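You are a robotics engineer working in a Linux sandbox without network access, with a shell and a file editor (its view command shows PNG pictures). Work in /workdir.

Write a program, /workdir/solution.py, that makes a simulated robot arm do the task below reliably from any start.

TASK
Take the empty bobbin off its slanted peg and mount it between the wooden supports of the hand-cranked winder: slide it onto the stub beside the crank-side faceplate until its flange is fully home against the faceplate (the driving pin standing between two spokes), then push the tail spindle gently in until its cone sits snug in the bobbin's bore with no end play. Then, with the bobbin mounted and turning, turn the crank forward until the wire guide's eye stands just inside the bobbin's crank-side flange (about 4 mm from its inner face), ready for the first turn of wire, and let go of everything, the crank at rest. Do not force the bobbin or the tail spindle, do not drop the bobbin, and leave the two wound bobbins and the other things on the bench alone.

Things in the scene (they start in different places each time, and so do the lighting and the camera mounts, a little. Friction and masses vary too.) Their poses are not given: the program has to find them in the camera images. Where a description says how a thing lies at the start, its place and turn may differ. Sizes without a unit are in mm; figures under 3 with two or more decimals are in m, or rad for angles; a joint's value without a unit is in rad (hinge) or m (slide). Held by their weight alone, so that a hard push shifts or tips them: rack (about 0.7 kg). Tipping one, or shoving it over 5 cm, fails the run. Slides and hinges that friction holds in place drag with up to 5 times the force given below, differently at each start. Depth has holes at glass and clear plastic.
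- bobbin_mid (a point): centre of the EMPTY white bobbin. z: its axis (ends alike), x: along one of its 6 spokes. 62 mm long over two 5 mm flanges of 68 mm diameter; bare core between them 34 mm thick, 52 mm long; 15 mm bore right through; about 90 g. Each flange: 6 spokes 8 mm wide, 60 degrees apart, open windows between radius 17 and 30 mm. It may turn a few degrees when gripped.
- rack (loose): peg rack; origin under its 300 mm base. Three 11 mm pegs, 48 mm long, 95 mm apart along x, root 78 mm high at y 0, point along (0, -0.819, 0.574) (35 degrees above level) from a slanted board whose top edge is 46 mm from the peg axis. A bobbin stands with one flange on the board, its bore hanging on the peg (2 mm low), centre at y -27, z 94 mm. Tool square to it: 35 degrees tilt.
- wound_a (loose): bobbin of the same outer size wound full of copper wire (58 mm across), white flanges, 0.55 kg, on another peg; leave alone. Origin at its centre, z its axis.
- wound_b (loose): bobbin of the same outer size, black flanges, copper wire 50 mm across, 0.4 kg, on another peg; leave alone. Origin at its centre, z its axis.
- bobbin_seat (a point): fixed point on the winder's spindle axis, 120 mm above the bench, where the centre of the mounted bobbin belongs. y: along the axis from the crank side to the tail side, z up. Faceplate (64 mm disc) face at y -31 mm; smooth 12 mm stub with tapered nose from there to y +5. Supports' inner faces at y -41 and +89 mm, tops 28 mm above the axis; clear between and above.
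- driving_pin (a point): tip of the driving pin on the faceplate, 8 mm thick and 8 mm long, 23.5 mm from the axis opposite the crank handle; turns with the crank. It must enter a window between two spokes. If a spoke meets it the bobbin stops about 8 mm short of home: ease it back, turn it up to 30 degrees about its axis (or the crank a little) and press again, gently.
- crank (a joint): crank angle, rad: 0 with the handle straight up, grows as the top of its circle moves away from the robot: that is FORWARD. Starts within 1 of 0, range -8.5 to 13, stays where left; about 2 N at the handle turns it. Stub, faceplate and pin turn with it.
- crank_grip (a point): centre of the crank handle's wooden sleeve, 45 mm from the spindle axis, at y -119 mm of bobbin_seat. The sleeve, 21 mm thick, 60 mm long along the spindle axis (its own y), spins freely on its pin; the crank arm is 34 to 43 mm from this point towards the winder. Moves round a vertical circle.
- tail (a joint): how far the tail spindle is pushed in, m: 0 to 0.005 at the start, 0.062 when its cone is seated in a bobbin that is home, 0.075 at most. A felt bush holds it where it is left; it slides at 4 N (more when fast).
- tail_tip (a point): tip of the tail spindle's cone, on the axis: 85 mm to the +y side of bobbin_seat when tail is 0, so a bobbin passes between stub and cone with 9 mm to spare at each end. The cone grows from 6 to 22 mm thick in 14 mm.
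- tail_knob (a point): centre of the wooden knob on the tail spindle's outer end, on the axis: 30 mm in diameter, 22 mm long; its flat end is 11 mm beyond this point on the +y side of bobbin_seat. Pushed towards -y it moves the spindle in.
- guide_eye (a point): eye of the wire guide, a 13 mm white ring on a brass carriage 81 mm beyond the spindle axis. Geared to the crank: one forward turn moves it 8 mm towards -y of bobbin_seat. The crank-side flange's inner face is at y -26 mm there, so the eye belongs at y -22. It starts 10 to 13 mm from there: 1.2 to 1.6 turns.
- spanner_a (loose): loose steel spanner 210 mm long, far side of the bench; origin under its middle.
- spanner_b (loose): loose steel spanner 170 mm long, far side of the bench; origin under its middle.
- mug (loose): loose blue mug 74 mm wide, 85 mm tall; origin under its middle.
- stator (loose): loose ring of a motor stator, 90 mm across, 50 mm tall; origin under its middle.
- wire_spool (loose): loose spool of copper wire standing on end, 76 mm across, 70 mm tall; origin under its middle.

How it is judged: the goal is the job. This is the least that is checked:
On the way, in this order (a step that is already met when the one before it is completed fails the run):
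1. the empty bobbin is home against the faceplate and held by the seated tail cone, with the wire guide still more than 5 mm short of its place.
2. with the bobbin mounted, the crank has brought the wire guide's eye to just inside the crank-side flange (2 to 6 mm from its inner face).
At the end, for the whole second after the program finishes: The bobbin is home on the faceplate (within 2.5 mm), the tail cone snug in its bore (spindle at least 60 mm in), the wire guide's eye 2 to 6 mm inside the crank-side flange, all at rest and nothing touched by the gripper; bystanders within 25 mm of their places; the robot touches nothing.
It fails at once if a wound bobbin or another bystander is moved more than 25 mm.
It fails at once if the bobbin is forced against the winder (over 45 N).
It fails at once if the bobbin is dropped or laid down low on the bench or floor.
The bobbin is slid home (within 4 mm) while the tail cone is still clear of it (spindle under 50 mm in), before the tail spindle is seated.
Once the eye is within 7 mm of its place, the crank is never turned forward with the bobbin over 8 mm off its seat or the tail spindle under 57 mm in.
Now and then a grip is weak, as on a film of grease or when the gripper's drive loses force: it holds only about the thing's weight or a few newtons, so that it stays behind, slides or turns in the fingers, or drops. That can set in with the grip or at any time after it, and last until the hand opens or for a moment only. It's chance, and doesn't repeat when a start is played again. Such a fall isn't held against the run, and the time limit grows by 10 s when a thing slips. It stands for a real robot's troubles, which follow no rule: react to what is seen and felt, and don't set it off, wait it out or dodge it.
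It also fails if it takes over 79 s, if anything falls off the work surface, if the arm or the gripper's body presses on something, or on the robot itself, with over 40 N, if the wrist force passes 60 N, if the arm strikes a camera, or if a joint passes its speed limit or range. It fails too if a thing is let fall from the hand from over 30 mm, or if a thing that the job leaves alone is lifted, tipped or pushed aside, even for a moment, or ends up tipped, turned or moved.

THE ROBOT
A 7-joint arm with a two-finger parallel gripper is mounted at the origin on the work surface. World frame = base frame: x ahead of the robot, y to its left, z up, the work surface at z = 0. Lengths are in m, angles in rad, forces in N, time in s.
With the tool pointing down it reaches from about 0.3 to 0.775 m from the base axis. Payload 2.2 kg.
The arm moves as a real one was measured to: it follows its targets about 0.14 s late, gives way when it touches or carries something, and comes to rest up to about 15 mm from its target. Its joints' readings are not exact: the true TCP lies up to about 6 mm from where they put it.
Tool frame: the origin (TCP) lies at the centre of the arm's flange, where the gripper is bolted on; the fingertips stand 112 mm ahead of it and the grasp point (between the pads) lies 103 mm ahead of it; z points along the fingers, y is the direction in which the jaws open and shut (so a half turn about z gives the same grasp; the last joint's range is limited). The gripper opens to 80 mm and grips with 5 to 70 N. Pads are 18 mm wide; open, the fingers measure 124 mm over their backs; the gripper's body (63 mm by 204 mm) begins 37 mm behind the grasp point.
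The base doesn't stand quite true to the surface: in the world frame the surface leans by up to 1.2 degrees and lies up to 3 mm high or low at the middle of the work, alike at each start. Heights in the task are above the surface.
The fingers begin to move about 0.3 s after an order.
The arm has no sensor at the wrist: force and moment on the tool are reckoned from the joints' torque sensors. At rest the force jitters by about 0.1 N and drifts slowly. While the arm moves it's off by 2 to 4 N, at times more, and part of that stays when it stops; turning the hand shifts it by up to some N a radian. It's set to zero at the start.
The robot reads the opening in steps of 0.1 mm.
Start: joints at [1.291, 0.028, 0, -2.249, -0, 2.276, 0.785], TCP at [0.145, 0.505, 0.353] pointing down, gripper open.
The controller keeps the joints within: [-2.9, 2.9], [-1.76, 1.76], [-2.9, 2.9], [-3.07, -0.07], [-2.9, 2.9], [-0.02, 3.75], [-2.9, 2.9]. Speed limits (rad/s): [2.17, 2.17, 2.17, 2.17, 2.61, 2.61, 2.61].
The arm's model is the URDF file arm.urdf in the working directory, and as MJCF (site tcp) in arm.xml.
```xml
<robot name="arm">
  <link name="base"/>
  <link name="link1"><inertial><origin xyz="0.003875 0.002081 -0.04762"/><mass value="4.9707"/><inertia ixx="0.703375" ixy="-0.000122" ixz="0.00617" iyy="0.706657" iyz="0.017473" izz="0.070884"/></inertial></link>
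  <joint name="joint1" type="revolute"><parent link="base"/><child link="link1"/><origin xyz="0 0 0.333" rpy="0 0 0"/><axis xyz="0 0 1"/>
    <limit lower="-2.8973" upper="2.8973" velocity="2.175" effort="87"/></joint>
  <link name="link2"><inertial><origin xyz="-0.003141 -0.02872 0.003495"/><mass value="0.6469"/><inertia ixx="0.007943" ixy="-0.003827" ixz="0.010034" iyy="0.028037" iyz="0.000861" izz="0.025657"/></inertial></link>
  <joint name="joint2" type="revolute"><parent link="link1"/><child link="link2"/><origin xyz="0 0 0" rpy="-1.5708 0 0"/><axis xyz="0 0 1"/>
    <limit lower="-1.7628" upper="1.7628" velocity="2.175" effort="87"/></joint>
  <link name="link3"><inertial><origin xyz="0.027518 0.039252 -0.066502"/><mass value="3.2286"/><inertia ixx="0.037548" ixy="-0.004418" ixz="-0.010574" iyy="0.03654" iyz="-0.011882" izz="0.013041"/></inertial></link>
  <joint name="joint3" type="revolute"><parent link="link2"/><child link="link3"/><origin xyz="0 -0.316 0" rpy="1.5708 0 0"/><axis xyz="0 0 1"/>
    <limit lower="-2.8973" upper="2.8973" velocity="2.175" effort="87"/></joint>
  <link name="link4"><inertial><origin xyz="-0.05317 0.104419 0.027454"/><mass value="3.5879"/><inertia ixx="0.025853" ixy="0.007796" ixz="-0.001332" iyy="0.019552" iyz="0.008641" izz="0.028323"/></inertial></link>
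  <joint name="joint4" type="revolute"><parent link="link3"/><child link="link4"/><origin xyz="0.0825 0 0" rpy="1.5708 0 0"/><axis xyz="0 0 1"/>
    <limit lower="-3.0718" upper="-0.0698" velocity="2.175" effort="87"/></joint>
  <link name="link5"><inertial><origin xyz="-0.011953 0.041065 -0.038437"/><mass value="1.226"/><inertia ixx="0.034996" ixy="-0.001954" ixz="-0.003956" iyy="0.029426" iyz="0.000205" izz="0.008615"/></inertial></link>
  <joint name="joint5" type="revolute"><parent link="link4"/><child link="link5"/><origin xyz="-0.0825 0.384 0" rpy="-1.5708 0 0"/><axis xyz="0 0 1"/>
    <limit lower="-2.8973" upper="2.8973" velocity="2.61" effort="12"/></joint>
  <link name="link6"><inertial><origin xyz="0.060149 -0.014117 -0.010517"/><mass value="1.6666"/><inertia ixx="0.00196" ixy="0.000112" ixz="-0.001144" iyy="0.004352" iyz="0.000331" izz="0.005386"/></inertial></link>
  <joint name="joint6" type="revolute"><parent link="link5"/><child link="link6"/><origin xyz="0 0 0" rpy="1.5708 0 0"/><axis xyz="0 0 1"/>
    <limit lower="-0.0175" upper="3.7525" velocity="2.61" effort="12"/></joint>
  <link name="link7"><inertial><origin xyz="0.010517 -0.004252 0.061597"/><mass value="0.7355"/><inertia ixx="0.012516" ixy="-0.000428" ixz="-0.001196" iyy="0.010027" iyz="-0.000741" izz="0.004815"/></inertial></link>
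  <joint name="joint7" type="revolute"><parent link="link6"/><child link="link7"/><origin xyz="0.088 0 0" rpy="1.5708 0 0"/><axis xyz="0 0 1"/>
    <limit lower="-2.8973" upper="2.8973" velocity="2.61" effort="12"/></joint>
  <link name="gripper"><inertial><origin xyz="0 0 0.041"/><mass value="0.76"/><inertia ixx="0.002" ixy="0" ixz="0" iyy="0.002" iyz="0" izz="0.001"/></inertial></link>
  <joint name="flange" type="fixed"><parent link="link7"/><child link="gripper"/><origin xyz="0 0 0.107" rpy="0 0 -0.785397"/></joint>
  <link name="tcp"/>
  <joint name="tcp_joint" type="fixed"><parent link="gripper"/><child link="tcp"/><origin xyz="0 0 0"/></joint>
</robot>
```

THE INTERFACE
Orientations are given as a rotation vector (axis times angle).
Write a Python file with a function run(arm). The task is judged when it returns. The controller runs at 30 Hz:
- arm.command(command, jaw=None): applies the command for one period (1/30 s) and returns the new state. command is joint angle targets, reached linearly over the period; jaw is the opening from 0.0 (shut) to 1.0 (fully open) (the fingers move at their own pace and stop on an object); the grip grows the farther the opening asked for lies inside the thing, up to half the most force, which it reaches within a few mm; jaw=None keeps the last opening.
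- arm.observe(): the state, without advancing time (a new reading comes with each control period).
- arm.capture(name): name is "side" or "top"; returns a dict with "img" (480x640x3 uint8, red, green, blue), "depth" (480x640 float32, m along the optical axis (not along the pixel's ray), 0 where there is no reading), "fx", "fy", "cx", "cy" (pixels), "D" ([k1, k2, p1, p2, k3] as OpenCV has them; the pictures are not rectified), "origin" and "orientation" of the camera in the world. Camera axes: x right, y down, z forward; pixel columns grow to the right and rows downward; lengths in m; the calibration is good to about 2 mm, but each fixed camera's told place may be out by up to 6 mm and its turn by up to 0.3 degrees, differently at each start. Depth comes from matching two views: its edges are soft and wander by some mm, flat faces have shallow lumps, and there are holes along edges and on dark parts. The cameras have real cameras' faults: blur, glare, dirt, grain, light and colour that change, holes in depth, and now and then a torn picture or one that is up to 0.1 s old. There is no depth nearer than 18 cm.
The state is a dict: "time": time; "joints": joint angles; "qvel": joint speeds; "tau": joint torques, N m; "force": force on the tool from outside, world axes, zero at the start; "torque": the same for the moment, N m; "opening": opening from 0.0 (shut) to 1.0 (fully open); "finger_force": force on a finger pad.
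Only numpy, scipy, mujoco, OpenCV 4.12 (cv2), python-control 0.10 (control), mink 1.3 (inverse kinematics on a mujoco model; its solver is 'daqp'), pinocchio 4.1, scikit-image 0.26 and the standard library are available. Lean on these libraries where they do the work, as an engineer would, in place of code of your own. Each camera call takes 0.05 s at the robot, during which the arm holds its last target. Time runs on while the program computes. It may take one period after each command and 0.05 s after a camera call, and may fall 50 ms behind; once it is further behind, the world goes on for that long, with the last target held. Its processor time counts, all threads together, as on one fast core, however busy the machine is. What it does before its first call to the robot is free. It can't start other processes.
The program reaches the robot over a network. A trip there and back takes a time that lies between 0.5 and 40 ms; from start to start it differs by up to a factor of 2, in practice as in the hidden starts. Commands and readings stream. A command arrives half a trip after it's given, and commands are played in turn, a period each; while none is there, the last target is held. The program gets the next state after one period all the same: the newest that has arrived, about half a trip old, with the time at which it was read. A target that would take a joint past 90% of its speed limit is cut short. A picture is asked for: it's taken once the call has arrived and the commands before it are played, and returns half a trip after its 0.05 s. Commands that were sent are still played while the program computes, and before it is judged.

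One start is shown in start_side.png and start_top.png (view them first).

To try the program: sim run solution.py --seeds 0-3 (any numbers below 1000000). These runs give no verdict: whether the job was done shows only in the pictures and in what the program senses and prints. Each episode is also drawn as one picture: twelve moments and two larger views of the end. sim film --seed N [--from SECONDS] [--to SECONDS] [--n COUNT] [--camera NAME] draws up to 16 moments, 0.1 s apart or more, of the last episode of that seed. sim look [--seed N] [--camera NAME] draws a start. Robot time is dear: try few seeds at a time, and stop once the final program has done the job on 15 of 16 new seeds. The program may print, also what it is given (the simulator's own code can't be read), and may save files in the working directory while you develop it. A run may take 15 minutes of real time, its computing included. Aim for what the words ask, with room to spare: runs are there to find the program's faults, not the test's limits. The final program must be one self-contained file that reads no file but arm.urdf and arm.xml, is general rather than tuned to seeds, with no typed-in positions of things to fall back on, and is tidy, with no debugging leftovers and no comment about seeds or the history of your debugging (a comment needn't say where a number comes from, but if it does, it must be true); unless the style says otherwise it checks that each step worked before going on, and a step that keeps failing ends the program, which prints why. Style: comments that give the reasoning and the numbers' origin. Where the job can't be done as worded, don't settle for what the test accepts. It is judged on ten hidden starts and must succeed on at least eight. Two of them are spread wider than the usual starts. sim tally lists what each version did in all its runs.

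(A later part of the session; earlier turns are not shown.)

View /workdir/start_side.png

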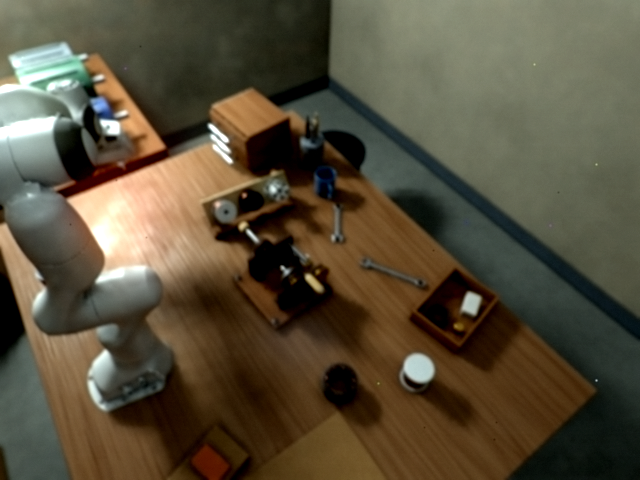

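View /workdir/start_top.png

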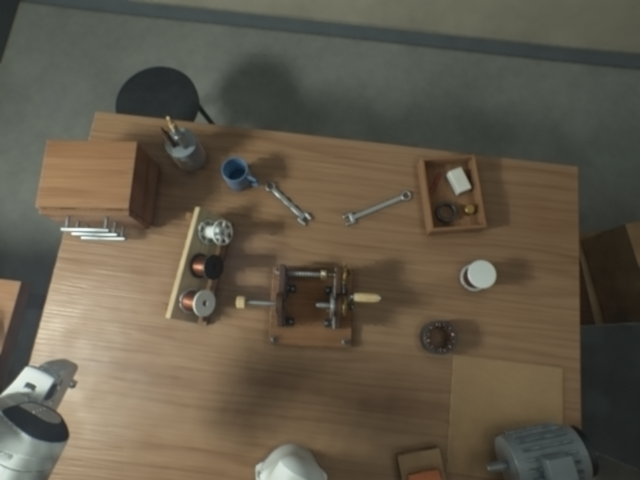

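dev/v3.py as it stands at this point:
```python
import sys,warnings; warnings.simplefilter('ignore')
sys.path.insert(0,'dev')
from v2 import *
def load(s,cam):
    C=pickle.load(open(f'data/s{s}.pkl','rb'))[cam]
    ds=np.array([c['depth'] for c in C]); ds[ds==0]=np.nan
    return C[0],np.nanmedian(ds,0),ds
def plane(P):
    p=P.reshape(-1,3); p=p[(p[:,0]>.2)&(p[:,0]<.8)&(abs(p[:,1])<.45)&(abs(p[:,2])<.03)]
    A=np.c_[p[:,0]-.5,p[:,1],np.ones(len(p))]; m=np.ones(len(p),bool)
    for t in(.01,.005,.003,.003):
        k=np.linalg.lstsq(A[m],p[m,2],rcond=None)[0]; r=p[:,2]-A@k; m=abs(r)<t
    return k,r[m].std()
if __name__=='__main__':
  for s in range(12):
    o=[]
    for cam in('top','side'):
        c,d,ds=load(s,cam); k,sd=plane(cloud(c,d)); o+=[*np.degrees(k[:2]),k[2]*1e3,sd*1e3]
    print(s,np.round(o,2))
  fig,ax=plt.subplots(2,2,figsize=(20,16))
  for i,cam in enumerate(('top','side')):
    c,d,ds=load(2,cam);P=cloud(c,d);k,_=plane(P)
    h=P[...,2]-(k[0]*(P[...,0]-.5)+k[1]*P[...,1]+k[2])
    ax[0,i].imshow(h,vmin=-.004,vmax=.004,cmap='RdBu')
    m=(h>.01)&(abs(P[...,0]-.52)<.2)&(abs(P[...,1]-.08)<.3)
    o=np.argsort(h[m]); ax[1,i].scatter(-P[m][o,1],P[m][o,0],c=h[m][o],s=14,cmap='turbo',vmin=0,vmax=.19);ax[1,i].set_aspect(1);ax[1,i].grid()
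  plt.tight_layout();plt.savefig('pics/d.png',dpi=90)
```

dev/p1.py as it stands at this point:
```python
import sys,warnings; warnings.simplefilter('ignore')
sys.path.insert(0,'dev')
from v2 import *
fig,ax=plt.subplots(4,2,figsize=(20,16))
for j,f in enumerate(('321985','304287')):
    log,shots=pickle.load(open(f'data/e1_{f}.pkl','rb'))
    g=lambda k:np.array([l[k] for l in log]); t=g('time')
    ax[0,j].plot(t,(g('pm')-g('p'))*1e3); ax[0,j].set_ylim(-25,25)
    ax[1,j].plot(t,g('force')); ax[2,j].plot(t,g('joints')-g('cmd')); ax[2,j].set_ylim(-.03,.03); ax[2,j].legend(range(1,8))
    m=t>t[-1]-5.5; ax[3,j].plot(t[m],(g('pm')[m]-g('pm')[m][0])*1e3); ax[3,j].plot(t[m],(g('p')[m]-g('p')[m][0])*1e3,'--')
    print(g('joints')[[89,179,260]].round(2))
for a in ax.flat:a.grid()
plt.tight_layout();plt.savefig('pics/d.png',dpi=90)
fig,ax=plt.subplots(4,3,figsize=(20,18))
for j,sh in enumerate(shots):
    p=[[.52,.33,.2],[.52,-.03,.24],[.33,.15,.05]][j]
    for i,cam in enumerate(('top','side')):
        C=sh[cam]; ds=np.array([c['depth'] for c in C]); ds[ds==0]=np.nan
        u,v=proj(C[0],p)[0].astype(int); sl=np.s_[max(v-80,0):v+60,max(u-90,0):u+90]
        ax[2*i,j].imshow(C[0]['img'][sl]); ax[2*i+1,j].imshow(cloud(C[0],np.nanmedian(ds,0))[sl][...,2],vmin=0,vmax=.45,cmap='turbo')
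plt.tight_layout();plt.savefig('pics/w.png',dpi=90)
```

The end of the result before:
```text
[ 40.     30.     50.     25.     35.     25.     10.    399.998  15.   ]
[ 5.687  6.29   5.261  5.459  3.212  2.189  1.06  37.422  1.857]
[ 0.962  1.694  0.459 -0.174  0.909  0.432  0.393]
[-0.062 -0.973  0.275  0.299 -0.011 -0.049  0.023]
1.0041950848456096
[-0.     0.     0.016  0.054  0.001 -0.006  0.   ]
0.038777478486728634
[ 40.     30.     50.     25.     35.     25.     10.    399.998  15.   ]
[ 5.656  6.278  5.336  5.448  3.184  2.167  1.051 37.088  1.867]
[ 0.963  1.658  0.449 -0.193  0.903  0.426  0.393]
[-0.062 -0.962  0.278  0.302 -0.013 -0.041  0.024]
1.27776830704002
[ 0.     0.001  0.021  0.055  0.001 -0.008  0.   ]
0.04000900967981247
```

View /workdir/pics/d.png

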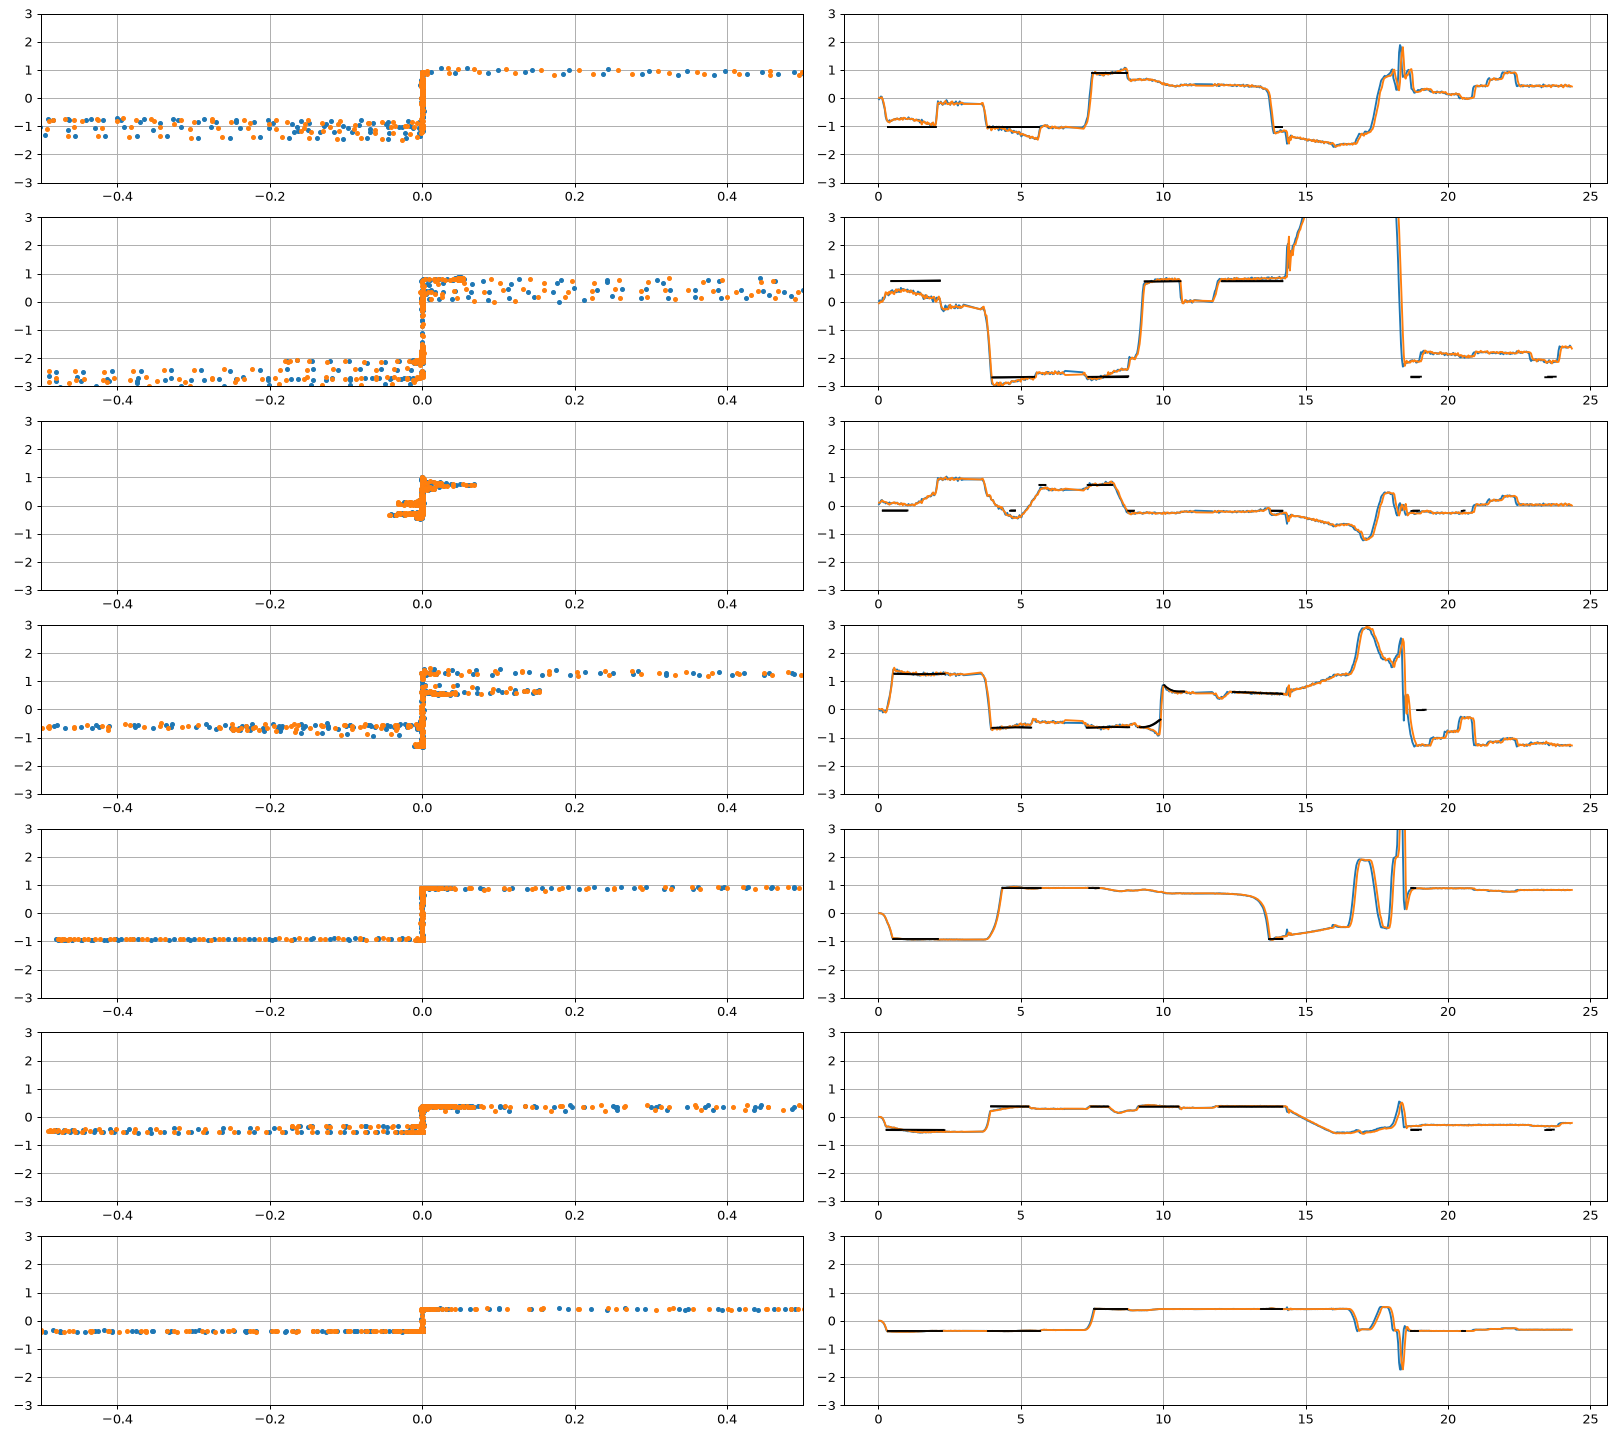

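```bash
cd /workdir; python -c "
import mujoco;print(mujoco.__version__, mujoco.mj_multiRay.__doc__)"
cat > dev/ortho.py <<'E'
import sys,warnings; warnings.simplefilter('ignore')
sys.path.insert(0,'dev')
from v3 import *
# hand-picked rough frames for one start, to read off first dimensions
c,d,_=load(2,'top');fig,ax=plt.subplots(3,2,figsize=(20,20))
pts=[]
for cam in('top','side'):
    c,d,_=load(2,cam);P=cloud(c,d);k,_=plane(P);P[...,2]-=(k[0]*(P[...,0]-.5)+k[1]*P[...,1]+k[2])
    g=np.hypot(*np.gradient(d)); pts.append(P[(g<.009)&(P[...,2]>.005)])
P=np.vstack(pts)
for j,(o,yaw,box) in enumerate((([.51,-.131,.12],-6.5,(.15,.24)),([.53,.255,0],-90-30,(.18,.12)))):
    if j: yaw=-30
    L=(P-o)@R.from_euler('z',yaw,degrees=True).as_matrix()*1e3; L=L[(abs(L[:,0])<box[0]*1e3)&(abs(L[:,1])<box[1]*1e3)]
    for i,(a,b,cc) in enumerate(((1,0,2),(1,2,0),(0,2,1))):
        oo=np.argsort(L[:,cc]);ax[i,j].scatter(L[oo,a],L[oo,b],c=L[oo,cc],s=8,cmap='turbo');ax[i,j].set_aspect(1);ax[i,j].minorticks_on();ax[i,j].grid(which='both',alpha=.4)
plt.tight_layout();plt.savefig('pics/d.png',dpi=90)
E
python dev/ortho.py
```

View /workdir/pics/d.png

```text
3.10.0 mj_multiRay(m: mujoco._structs.MjModel, d: mujoco._structs.MjData, pnt: typing.Annotated[numpy.typing.NDArray[numpy.float64], "[3, 1]"], vec: typing.Annotated[numpy.typing.NDArray[numpy.float64], "[m, 1]"], geomgroup: typing.Annotated[numpy.typing.NDArray[numpy.uint8], "[6, 1]"] | None, flg_static: bool, bodyexclude: typing.SupportsInt | typing.SupportsIndex, geomid: typing.Annotated[numpy.typing.NDArray[numpy.int32], "[m, 1]", "flags.writeable"], dist: typing.Annotated[numpy.typing.NDArray[numpy.float64], "[m, 1]", "flags.writeable"], normal: typing.Annotated[numpy.typing.NDArray[numpy.float64], "[m, 1]", "flags.writeable"] | None, nray: typing.SupportsInt | typing.SupportsIndex, cutoff: typing.SupportsFloat | typing.SupportsIndex) -> None

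Intersect multiple rays emanating from a single point, compute normals if given. Similar semantics to mj_ray, but vec, normal and dist are arrays. Geoms further than cutoff are ignored.
```

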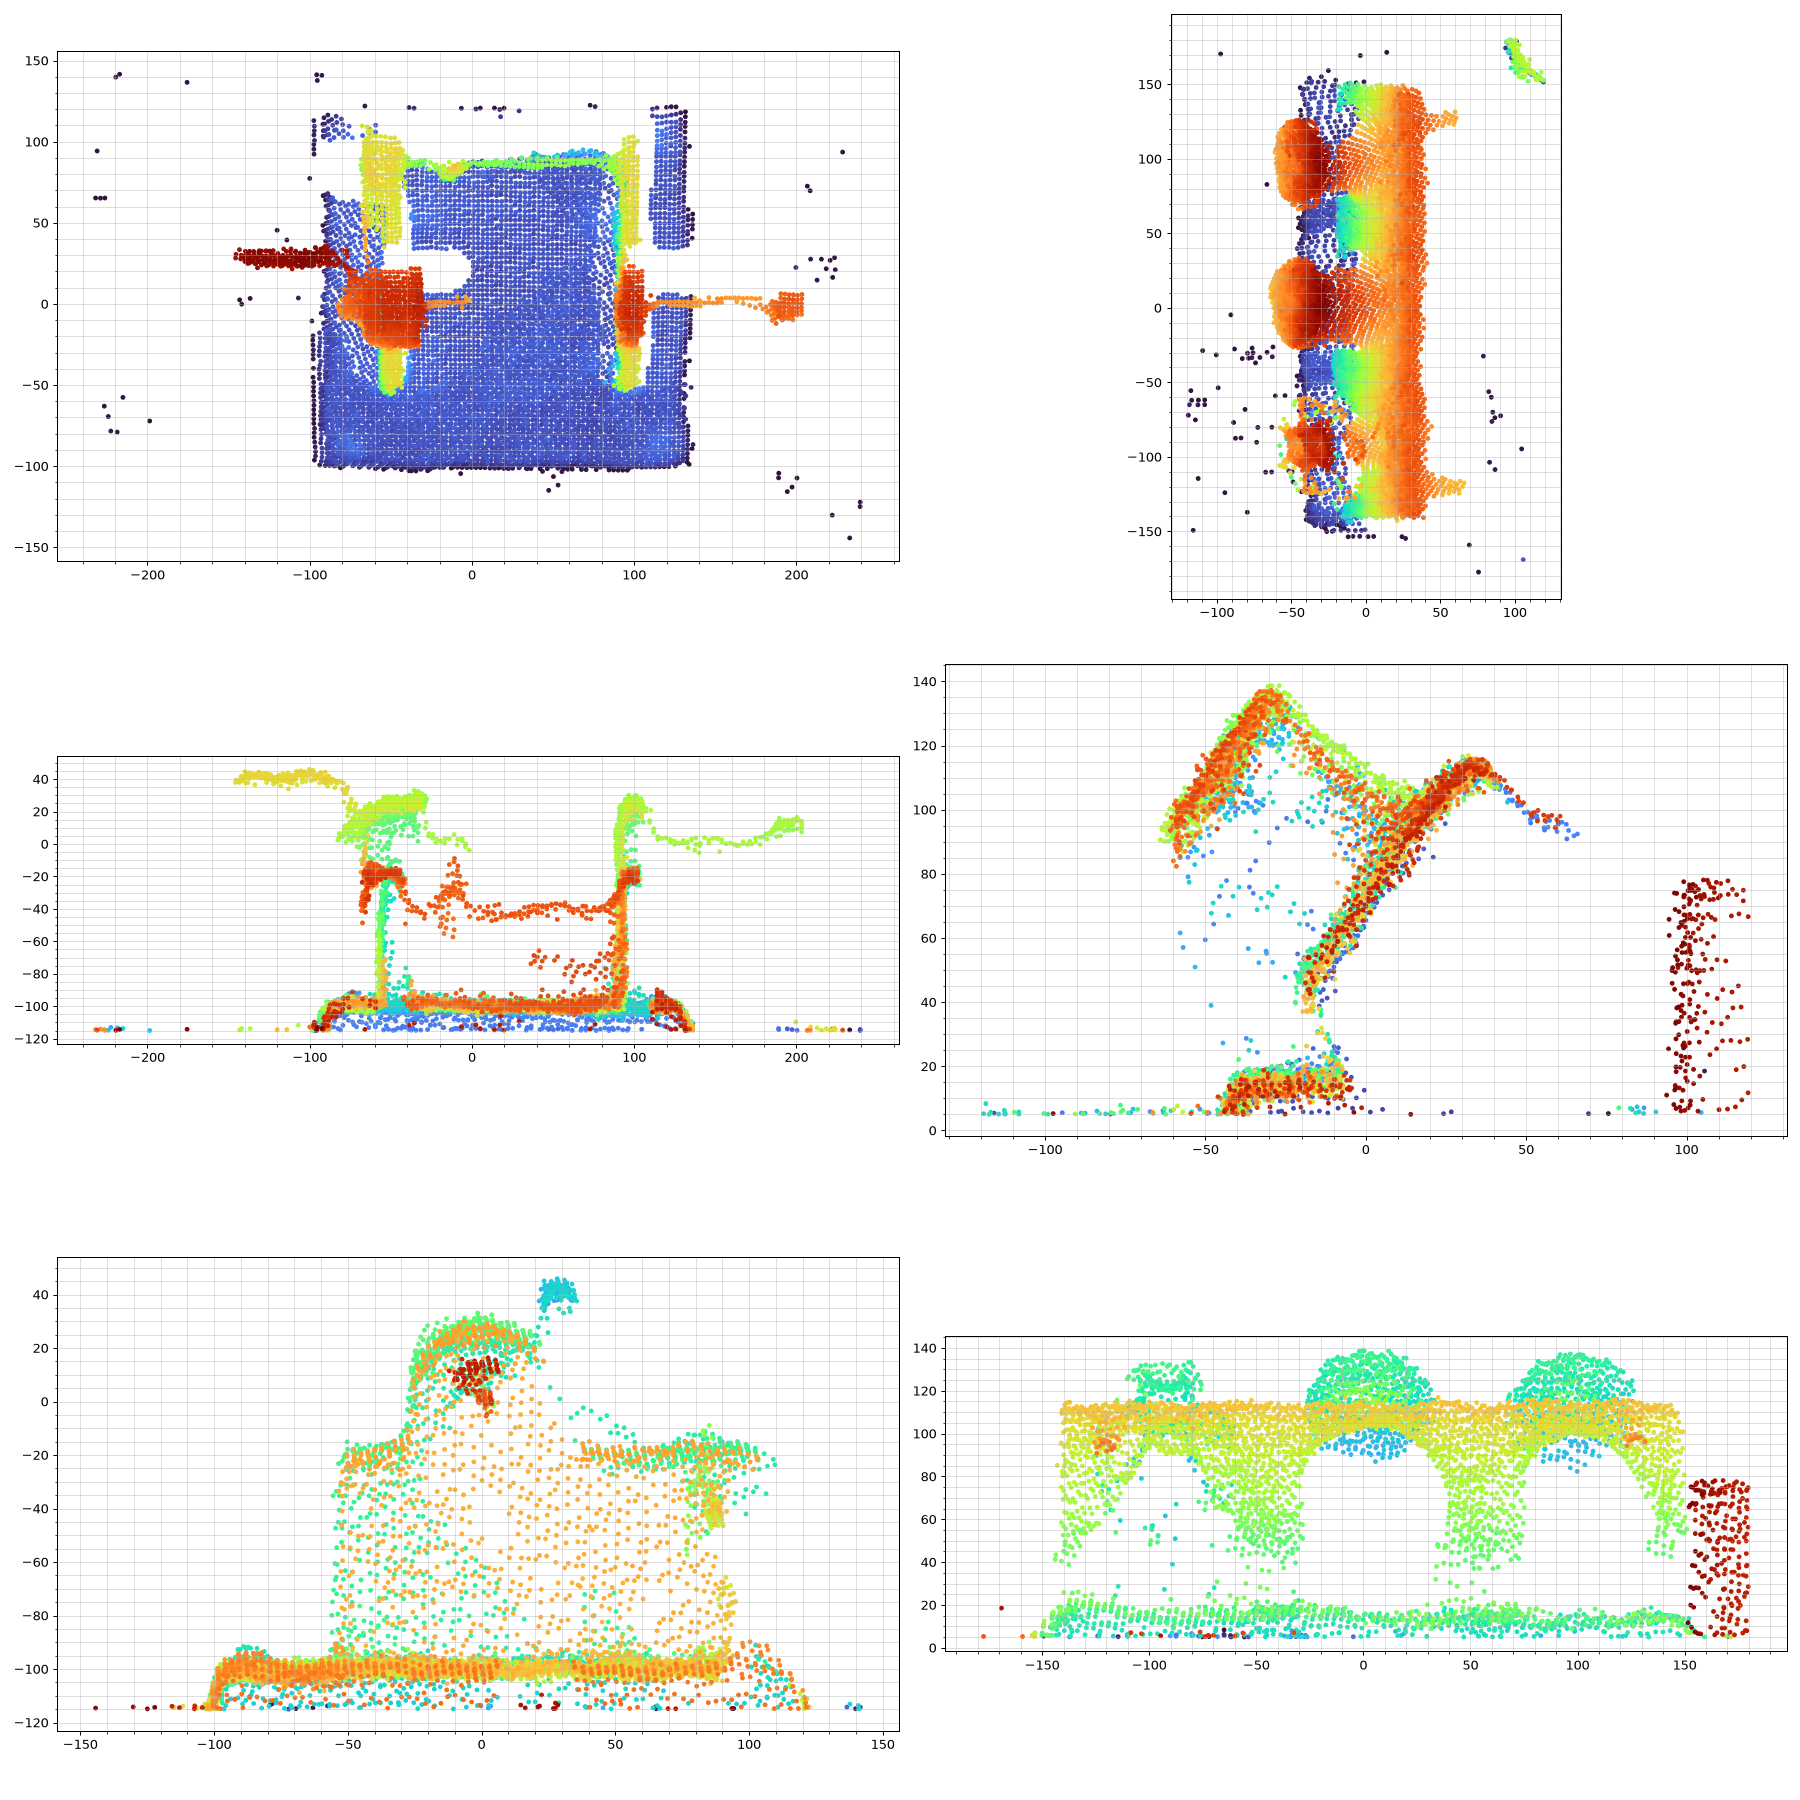

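```bash
cd /workdir; cat > dev/per.py <<'E'
import numpy as np, cv2, mujoco, pickle, time
from scipy.spatial.transform import Rotation
np.set_printoptions(precision=2,suppress=True,linewidth=170)
MM=1e-3
def pose(p=(0,0,0),rotvec=(0,0,0)):
    T=np.eye(4);T[:3,:3]=cv2.Rodrigues(np.array(rotvec,float))[0];T[:3,3]=p;return T
inv=np.linalg.inv
def _mm(*v): return ' '.join(str(x*MM) for x in v)
def box(x0,x1,y0,y1,z0,z1): return f'<geom type="box" pos="{_mm((x0+x1)/2,(y0+y1)/2,(z0+z1)/2)}" size="{_mm((x1-x0)/2,(y1-y0)/2,(z1-z0)/2)}"/>'
def rod(r,y0,y1,x=0,z=0): return f'<geom type="cylinder" size="{r*MM}" fromto="{_mm(x,y0,z,x,y1,z)}"/>'
def turned(g,deg,axis='0 1 0',at=(0,0,0)): return f'<frame pos="{_mm(*at)}" axisangle="{axis} {deg}">{g}</frame>'
def jointed(g,kind,axis): return f'<body><joint type="{kind}" axis="{axis}"/>{g}</body>'
class Shape:
    def __init__(s,g,assets=''):
        s.m=mujoco.MjModel.from_xml_string(f'<mujoco><asset>{assets}</asset><worldbody>{g}</worldbody></mujoco>');s.d=mujoco.MjData(s.m)
    def cast(s,T,q,origin,rays):
        s.d.qpos[:]=q;mujoco.mj_kinematics(s.m,s.d);mujoco.mj_comPos(s.m,s.d)
        n=len(rays);dist=np.empty(n);R=T[:3,:3]
        mujoco.mj_multiRay(s.m,s.d,(origin-T[:3,3])@R,(rays@R).ravel(),None,True,-1,np.empty(n,np.int32),dist,None,n,10.)
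        dist[dist<0]=np.inf
        return dist
WD=dict(bx0=-100,bx1=118,by0=-92,by1=130,bz=-100,sx0=-55,sx1=105,sz=-18,st=16,hw=28,lx=88,lz=-38,lr=5,l2z=-55,l2x=88,tr=6,ky=195,g1r=25,g1y0=-68,g1y1=-62,g2x=88,g2z=-38,g2r=25,g3x=44,g3z=-19,g3r=25,
  cx0=78,cx1=98,cw=8,cz0=-50,cz1=-28,ex=81,ez=-15,aw=9,hr=10.5,hy0=-149,hy1=-89,hubr=11,huby=-85,fy=-39)
def winder(D):
    globals().update(D)
    g=box(bx0,bx1,by0,by1,-120,bz)
    for y0,y1 in((-41-st,-41),(89,89+st)): g+=box(sx0,sx1,y0,y1,-120,sz)+rod(hw,y0,y1)
    g+=rod(32,fy,-31)+rod(6,-31,2)+rod(lr,-41,89,lx,lz)+rod(4,-41,89,l2x,l2z)+rod(g1r,g1y0,g1y1)+rod(g2r,g1y0,g1y1,g2x,g2z)+rod(g3r,g1y0,g1y1,g3x,g3z)+rod(hubr,huby,-57)
    g+=jointed(rod(hr,hy0,hy1,0,45)+box(-aw,aw,-85,-76,0,54)+rod(5,-89,-85,0,45),'hinge','0 1 0')
    g+=jointed(rod(tr,90,ky)+rod(15,ky-11,ky+11),'slide','0 -1 0')
    g+=jointed(box(cx0,cx1,-cw,cw,cz0,cz1)+box(ex-2,ex+2,-6.5,6.5,cz1,ez+6.5),'slide','0 1 0')
    return Shape(g)
RD=dict(rb0=-42,rb1=60,rbz=14,bw=148,bt=12,blo=-46,px=124,pw=7,py1=50,pz1=36,pz0=-40)
def rack(D):
    globals().update(D)
    g=box(-150,150,rb0,rb1,0,rbz)
    b=box(-bw,bw,0,bt,blo,46)+box(-px-pw,-px+pw,bt,py1,pz0,pz1)+box(px-pw,px+pw,bt,py1,pz0,pz1)
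    return Shape(g+turned(b,-35,'1 0 0',(0,0,78)))
def wound(r): return Shape(rod(34,-31,-26)+rod(34,26,31)+rod(r,-26,26))
def empty():
    g=rod(17,-31,31)
    for y in(-31,26):
        g+=''.join(turned(box(-4,4,y,y+5,-31,31),a) for a in(0,60,120))
        g+=''.join(turned(box(-8.8,8.8,y,y+5,29.7,33.6),a) for a in range(0,360,30))
    return Shape(g)
def peg(i): return pose([.095*i,0,.078],[-np.radians(35),0,0])@pose([0,-.031,-.002])
_rays={}
class Cam:
    def __init__(s,c):
        s.K=np.array([[c['fx'],0,c['cx']],[0,c['fy'],c['cy']],[0,0,1]]);s.D=c['D']
        if c['fx'] not in _rays:
            uv=np.dstack(np.meshgrid(np.arange(640.),np.arange(480.))).reshape(-1,1,2)
            _rays[c['fx']]=np.dstack([cv2.undistortPoints(uv,s.K,s.D).reshape(480,640,2),np.ones((480,640))])
        s.rays=_rays[c['fx']];s.T=pose(c['origin'],c['orientation'])
    def cloud(s,d,sl=np.s_[:,:]): return (s.rays[sl]*d[sl][...,None])@s.T[:3,:3].T+s.T[:3,3]
    def project(s,P): return cv2.projectPoints((P-s.T[:3,3])@s.T[:3,:3],np.zeros(3),np.zeros(3),s.K,s.D)[0][:,0]
    def level(s,d):
        p=s.cloud(d,np.s_[::4,::4]).reshape(-1,3);p=p[(p[:,0]>.2)&(p[:,0]<.8)&(abs(p[:,1])<.45)&(abs(p[:,2])<.03)]
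        A=np.c_[p[:,0]-.5,p[:,1],np.ones(len(p))]; m=np.ones(len(p),bool)
        for t in(.01,.005,.003,.003):
            k=np.linalg.lstsq(A[m],p[m,2],rcond=None)[0];m=abs(p[:,2]-A@k)<t
        B=pose([.5,0,k[2]],[k[1],-k[0],0])@pose([-.5,0,0]);s.T=inv(B)@s.T;return B
def med(C):
    ds=np.array([c['depth'] for c in C]); ds[ds==0]=np.nan; return np.nanmedian(ds,0)
class Patch:
    def __init__(s,cam,depth,T,bounds,bg=None,blur=1.):
        corners=np.array(np.meshgrid(*bounds)).reshape(3,-1).T*MM@T[:3,:3].T+T[:3,3]
        hull=cv2.convexHull(cam.project(corners).round().astype(np.int32))
        mask=cv2.fillConvexPoly(np.zeros((480,640),np.uint8),hull,1)
        x,y,w,h=cv2.boundingRect(mask);s.sl=sl=np.s_[y:y+h,x:x+w]
        s.mask=mask[sl]>0;s.depth=depth[sl];s.o=cam.T[:3,3];r=cam.rays[sl]@cam.T[:3,:3].T
        s.bg=-s.o[2]/r[...,2] if bg is None else bg[sl];s.rays=r[s.mask];s.blur=blur
    def render(s,items):
        im=s.bg.copy();v=im[s.mask]
        for sh,T,q in items: v=np.minimum(v,sh.cast(T,q,s.o,s.rays))
        im[s.mask]=v
        return cv2.GaussianBlur(im,(0,0),s.blur)
    def res(s,items,im=None):
        if im is None: im=s.render(items)
        g=np.hypot(*np.gradient(im));sig=np.hypot(.002,.3*g)
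        return np.nan_to_num((s.depth-im)/sig)*s.mask,sig
def fit(patches,scene,x,steps,rounds=2,its=3):
    x=np.array(x,float)
    f=lambda x:[p.render(scene(x)) for p in patches]
    for r in range(rounds):
        J=[]
        for i,h in enumerate(steps):
            e=np.zeros(len(x));e[i]=h
            J.append(np.concatenate([(a-b).ravel()/2 for a,b in zip(f(x+e),f(x-e))]))
        J=np.array(J).T
        for k in range(its):
            rs=[p.res(None,im) for p,im in zip(patches,f(x))]
            z=np.concatenate([a.ravel() for a,_ in rs]);sg=np.concatenate([a.ravel() for _,a in rs]);ok=np.concatenate([np.isfinite(p.depth).ravel() for p in patches])
            w=ok/(1+(z/3)**2);A=J/sg[:,None]
            x+=np.linalg.solve(A.T@(A*w[:,None])+.1*np.eye(len(x)),A.T@(w*z))*steps
    return x,np.log1p((z/3)**2).sum()/ok.sum()
CELL=.005
def heightmap(cam,d):
    P=cam.cloud(d);g=np.hypot(*np.gradient(d));P=P[(P[...,2]<.2)&(g<.025)]
    ij=np.floor((P[:,:2]-[.1,-.6])/CELL).astype(int);ok=(ij>=0).all(1)&(ij<[180,250]).all(1)
    H=np.zeros((180,250),np.float32);np.maximum.at(H,tuple(ij[ok].T),P[ok,2]);return cv2.GaussianBlur(H,(0,0),1)
def templates(items,n,yaws):
    g=(np.arange(-n,n+1))*CELL;X,Y=np.meshgrid(g,g,indexing='ij');o=np.array([0,0,5.]);out=[]
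    rays=np.c_[X.ravel(),Y.ravel(),-4.9*np.ones(X.size)]/4.9
    for a in yaws:
        d=np.min([sh.cast(pose(rotvec=[0,0,a])@T,q,o,rays) for sh,T,q in items],0)
        out.append((a,cv2.GaussianBlur(np.clip(5-d,0,1).reshape(X.shape).astype(np.float32),(0,0),1)))
    return out
def match(H,tm):
    best=[]
    for a,t in tm:
        near=cv2.dilate((t>.005).astype(np.uint8),np.ones((5,5)))>0
        k=(t-t[near].mean())*near
        sc=cv2.matchTemplate(H,k,cv2.TM_CCORR);m1=cv2.matchTemplate(H,near.astype(np.float32),cv2.TM_CCORR);m2=cv2.matchTemplate(H*H,near.astype(np.float32),cv2.TM_CCORR)
        sc=sc/np.sqrt(np.maximum(m2-m1**2/near.sum(),.3*(k*k).sum())*(k*k).sum())
        _,v,_,(j,i)=cv2.minMaxLoc(sc);n=len(t)//2
        best.append((v,.1+(i+n+.5)*CELL,-.6+(j+n+.5)*CELL,a))
    return max(best)
WB=[(-110,130),(-160,220),(-120,60)];RB=[(-160,160),(-80,80),(0,145)]
def wpose(x): return pose([x[0],x[1],.12],[0,0,x[2]])
def rpose(x): return pose([x[0],x[1],0],[0,0,x[2]])
E
cat > dev/t1.py <<'E'
import sys,warnings; warnings.simplefilter('ignore'); sys.path.insert(0,'dev')
from per import *
W=winder(WD);RK=rack(RD);WO=wound(27);EM=empty()
tw=templates([(W,pose([0,0,.12]),[0,0,-.01])],44,np.radians(np.arange(-40,41,5)))
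tr=templates([(RK,np.eye(4),[])]+[(WO,peg(i),[]) for i in(-1,0,1)],36,np.radians(np.arange(-60,61,5)))
out={}
for s in range(12):
    D=pickle.load(open(f'data/s{s}.pkl','rb'));cams={};dep={}
    for n in D: cams[n]=Cam(D[n][0]);dep[n]=med(D[n]);cams[n].level(dep[n])
    t=time.process_time();H=heightmap(cams['top'],dep['top']);a=match(H,tw);b=match(H,tr);t1=time.process_time()
    print(s,np.array(a),np.array(b),t1-t)
    for n in D:
        p=Patch(cams[n],dep[n],wpose(a[1:]),WB);t=time.process_time()
        th=min(np.arange(-1.2,1.3,.3),key=lambda c:np.log1p(p.res([(W,wpose(a[1:]),[c,0,-.01])])[0]**2/9).sum());t1=time.process_time()
        x,c=fit([p],lambda x:[(W,wpose(x),x[3:])],[*a[1:],th,.002,-.01],np.array([.002,.002,.015,.05,.002,.002]),3)
        p=Patch(cams[n],dep[n],rpose(b[1:]),RB)
        y,c2=fit([p],lambda x:[(RK,rpose(x),[])]+[(WO,rpose(x)@peg(i),[]) for i in(-1,0,1)],b[1:],np.array([.002,.002,.015]),3)
        cs=[min(np.log1p(p.res([(RK,rpose(y),[])]+[(EM if i==e else WO,rpose(y)@peg(i)@pose(rotvec=[0,a_,0]),[]) for i in(-1,0,1)])[0]**2/9).sum() for a_ in(0,.26,.52,.78)) for e in(-1,0,1)]
        print('  ',n,x*[1e3,1e3,57.3,57.3,1e3,1e3],round(c,3),y*[1e3,1e3,57.3],round(c2,3),np.array(cs)-min(cs),(t1-t)/9)
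        out[s,n]=(x,y,int(np.argmin(cs))-1)
pickle.dump(out,open('data/poses.pkl','wb'))
E
OMP_NUM_THREADS=1 python dev/t1.py
```

```text
0 [ 0.76  0.51 -0.14 -0.17] [0.96 0.64 0.27 0.  ] 0.12537387999999994
   top [ 513.6  -144.32   -8.17   53.81   -0.95  -13.11] 0.12 [634.66 267.75  -0.13] 0.299 [1535.09    0.   1284.99] 0.003917084222222206
   side [ 506.75 -145.86   -7.9    53.42   -0.55   -6.04] 0.125 [626.02 266.66   0.66] 0.372 [846.48   0.   772.28] 0.00368670955555555
1 [ 0.89  0.62 -0.09  0.09] [0.96 0.57 0.23 0.09] 0.11912227899999994
   top [616.14 -92.84   6.93  -0.68  -0.75 -12.45] 0.159 [567.81 232.81   3.66] 0.3 [1112.1    0.  1520.3] 0.0034873768888889303
   side [ 618.86 -106.42    6.49   -2.26   -4.24   -7.64] 0.345 [570.89 218.91   4.04] 0.312 [717.1   0.  791.5] 0.0035844006666666418
2 [ 0.75  0.53 -0.14  0.  ] [ 0.97  0.54  0.26 -0.52] 0.12462949099999987
   top [ 517.11 -134.19   -4.38   26.39    2.73  -10.76] 0.281 [537.79 255.98 -30.41] 0.222 [   0.   1539.88 1107.59] 0.003516322999999982
   side [ 516.3  -130.78   -4.76   28.02    2.33   -7.61] 0.202 [535.5  257.67 -30.2 ] 0.41 [  0.   796.24 687.06] 0.0038559168888888783
3 [ 0.86  0.53 -0.15  0.09] [0.96 0.41 0.39 0.  ] 0.11489960900000051
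   top [ 517.55 -153.14    2.09   22.74   -1.16   -8.56] 0.275 [405.28 387.16   2.81] 0.223 [   0.   1391.92 1676.46] 0.0034310558888889352
   side [ 517.67 -151.54    1.11   26.59    0.16   -5.21] 0.111 [407.76 387.68   2.55] 0.317 [  0.   651.8  843.99] 0.003890299111111063
4 [ 0.9   0.51 -0.06 -0.09] [ 0.96  0.48  0.38 -0.17] 0.125125025
   top [514.06 -56.83  -7.01   0.8   -0.4   -8.98] 0.129 [474.25 381.55  -8.74] 0.197 [1210.17 1534.36    0.  ] 0.0035953917777778147
   side [514.6  -57.59  -6.58  -1.98  -1.24  -5.18] 0.124 [470.65 381.12  -8.09] 0.455 [663.47 730.38   0.  ] 0.003467922888888925
5 [ 0.86  0.45 -0.05  0.  ] [ 0.96  0.5   0.24 -0.61] 0.11760646199999947
   top [440.66 -53.51  -3.59  23.25   1.3  -11.07] 0.337 [498.63 242.56 -34.05] 0.169 [1235.49 1515.04    0.  ] 0.00346372533333334
   side [439.88 -55.78  -3.1   20.87  -3.9   -6.79] 0.503 [496.26 240.69 -34.07] 0.491 [773.51 860.4    0.  ] 0.0037580625555554783
6 [ 0.78  0.55 -0.08  0.09] [0.97 0.48 0.38 0.09] 0.11634564899999944
   top [542.06 -81.46   1.29  20.31  -1.04 -10.57] 0.344 [478.63 381.83   3.44] 0.394 [1230.18 1423.33    0.  ] 0.0033985227777777955
   side [539.84 -79.19  -1.12  31.62   0.34  -3.79] 0.201 [483.94 383.89   3.51] 0.442 [606.07 740.22   0.  ] 0.003519689888888856
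7 [ 0.85  0.51 -0.01 -0.17] [0.96 0.52 0.33 0.35] 0.11713896999999918
   top [513.12  -8.49  -5.31 -19.35   3.73 -10.6 ] 0.15 [517.55 330.5   21.21] 0.274 [   0.   1597.16 1067.41] 0.0036887497777778025
   side [512.26  -5.62  -4.57 -23.11   3.25  -8.05] 0.348 [514.57 332.26  21.17] 0.516 [  0.   708.39 701.82] 0.003359888777777758
8 [ 0.75  0.48 -0.13  0.09] [ 0.96  0.53  0.25 -0.17] 0.12179134800000035
   top [ 477.04 -133.35    4.42  -48.46    2.46  -12.05] 0.13 [528.33 248.86  -8.4 ] 0.246 [1521.18 1203.32    0.  ] 0.003867919444444349
   side [ 475.18 -140.82    4.99  -52.45    3.73   -6.72] 0.154 [525.69 242.88  -8.18] 0.185 [792.65 777.52   0.  ] 0.0038531707777777293
9 [ 0.76  0.58 -0.11  0.  ] [0.96 0.5  0.26 0.09] 0.11866015799999907
   top [ 593.47 -115.32    2.69  -31.75   -1.48   -9.62] 0.257 [495.94 260.36   5.58] 0.278 [1580.4     0.   1239.27] 0.0032897506666667515
   side [ 586.56 -110.74    4.41  -41.04   -2.09  -10.54] 0.175 [483.93 264.11   6.21] 0.246 [830.6    0.   818.66] 0.003489303666666604
10 [ 0.81  0.53 -0.18 -0.09] [ 0.96  0.49  0.21 -0.09] 0.11712920099999913
   top [ 540.01 -185.1    -1.53  -33.6    -0.17  -10.29] 0.301 [489.61 207.8   -2.94] 0.25 [1091.14 1442.44    0.  ] 0.003393971333333449
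   side [ 538.19 -178.14   -1.31  -35.04    0.08   -9.65] 0.221 [485.42 215.4   -3.13] 0.203 [754.01 833.44   0.  ] 0.0038904990000000104
11 [ 0.73  0.56 -0.16 -0.17] [ 0.95  0.54  0.3  -0.52] 0.12058508500000009
   top [ 558.29 -157.67   -7.81   50.58   -0.85  -10.51] 0.179 [542.86 294.15 -32.62] 0.139 [1394.29    0.   1125.72] 0.0035647683333333508
   side [ 565.12 -157.92   -7.6    52.76   -2.09  -10.37] 0.153 [548.73 293.61 -32.14] 0.315 [793.65   0.   710.92] 0.003530763555555557
```

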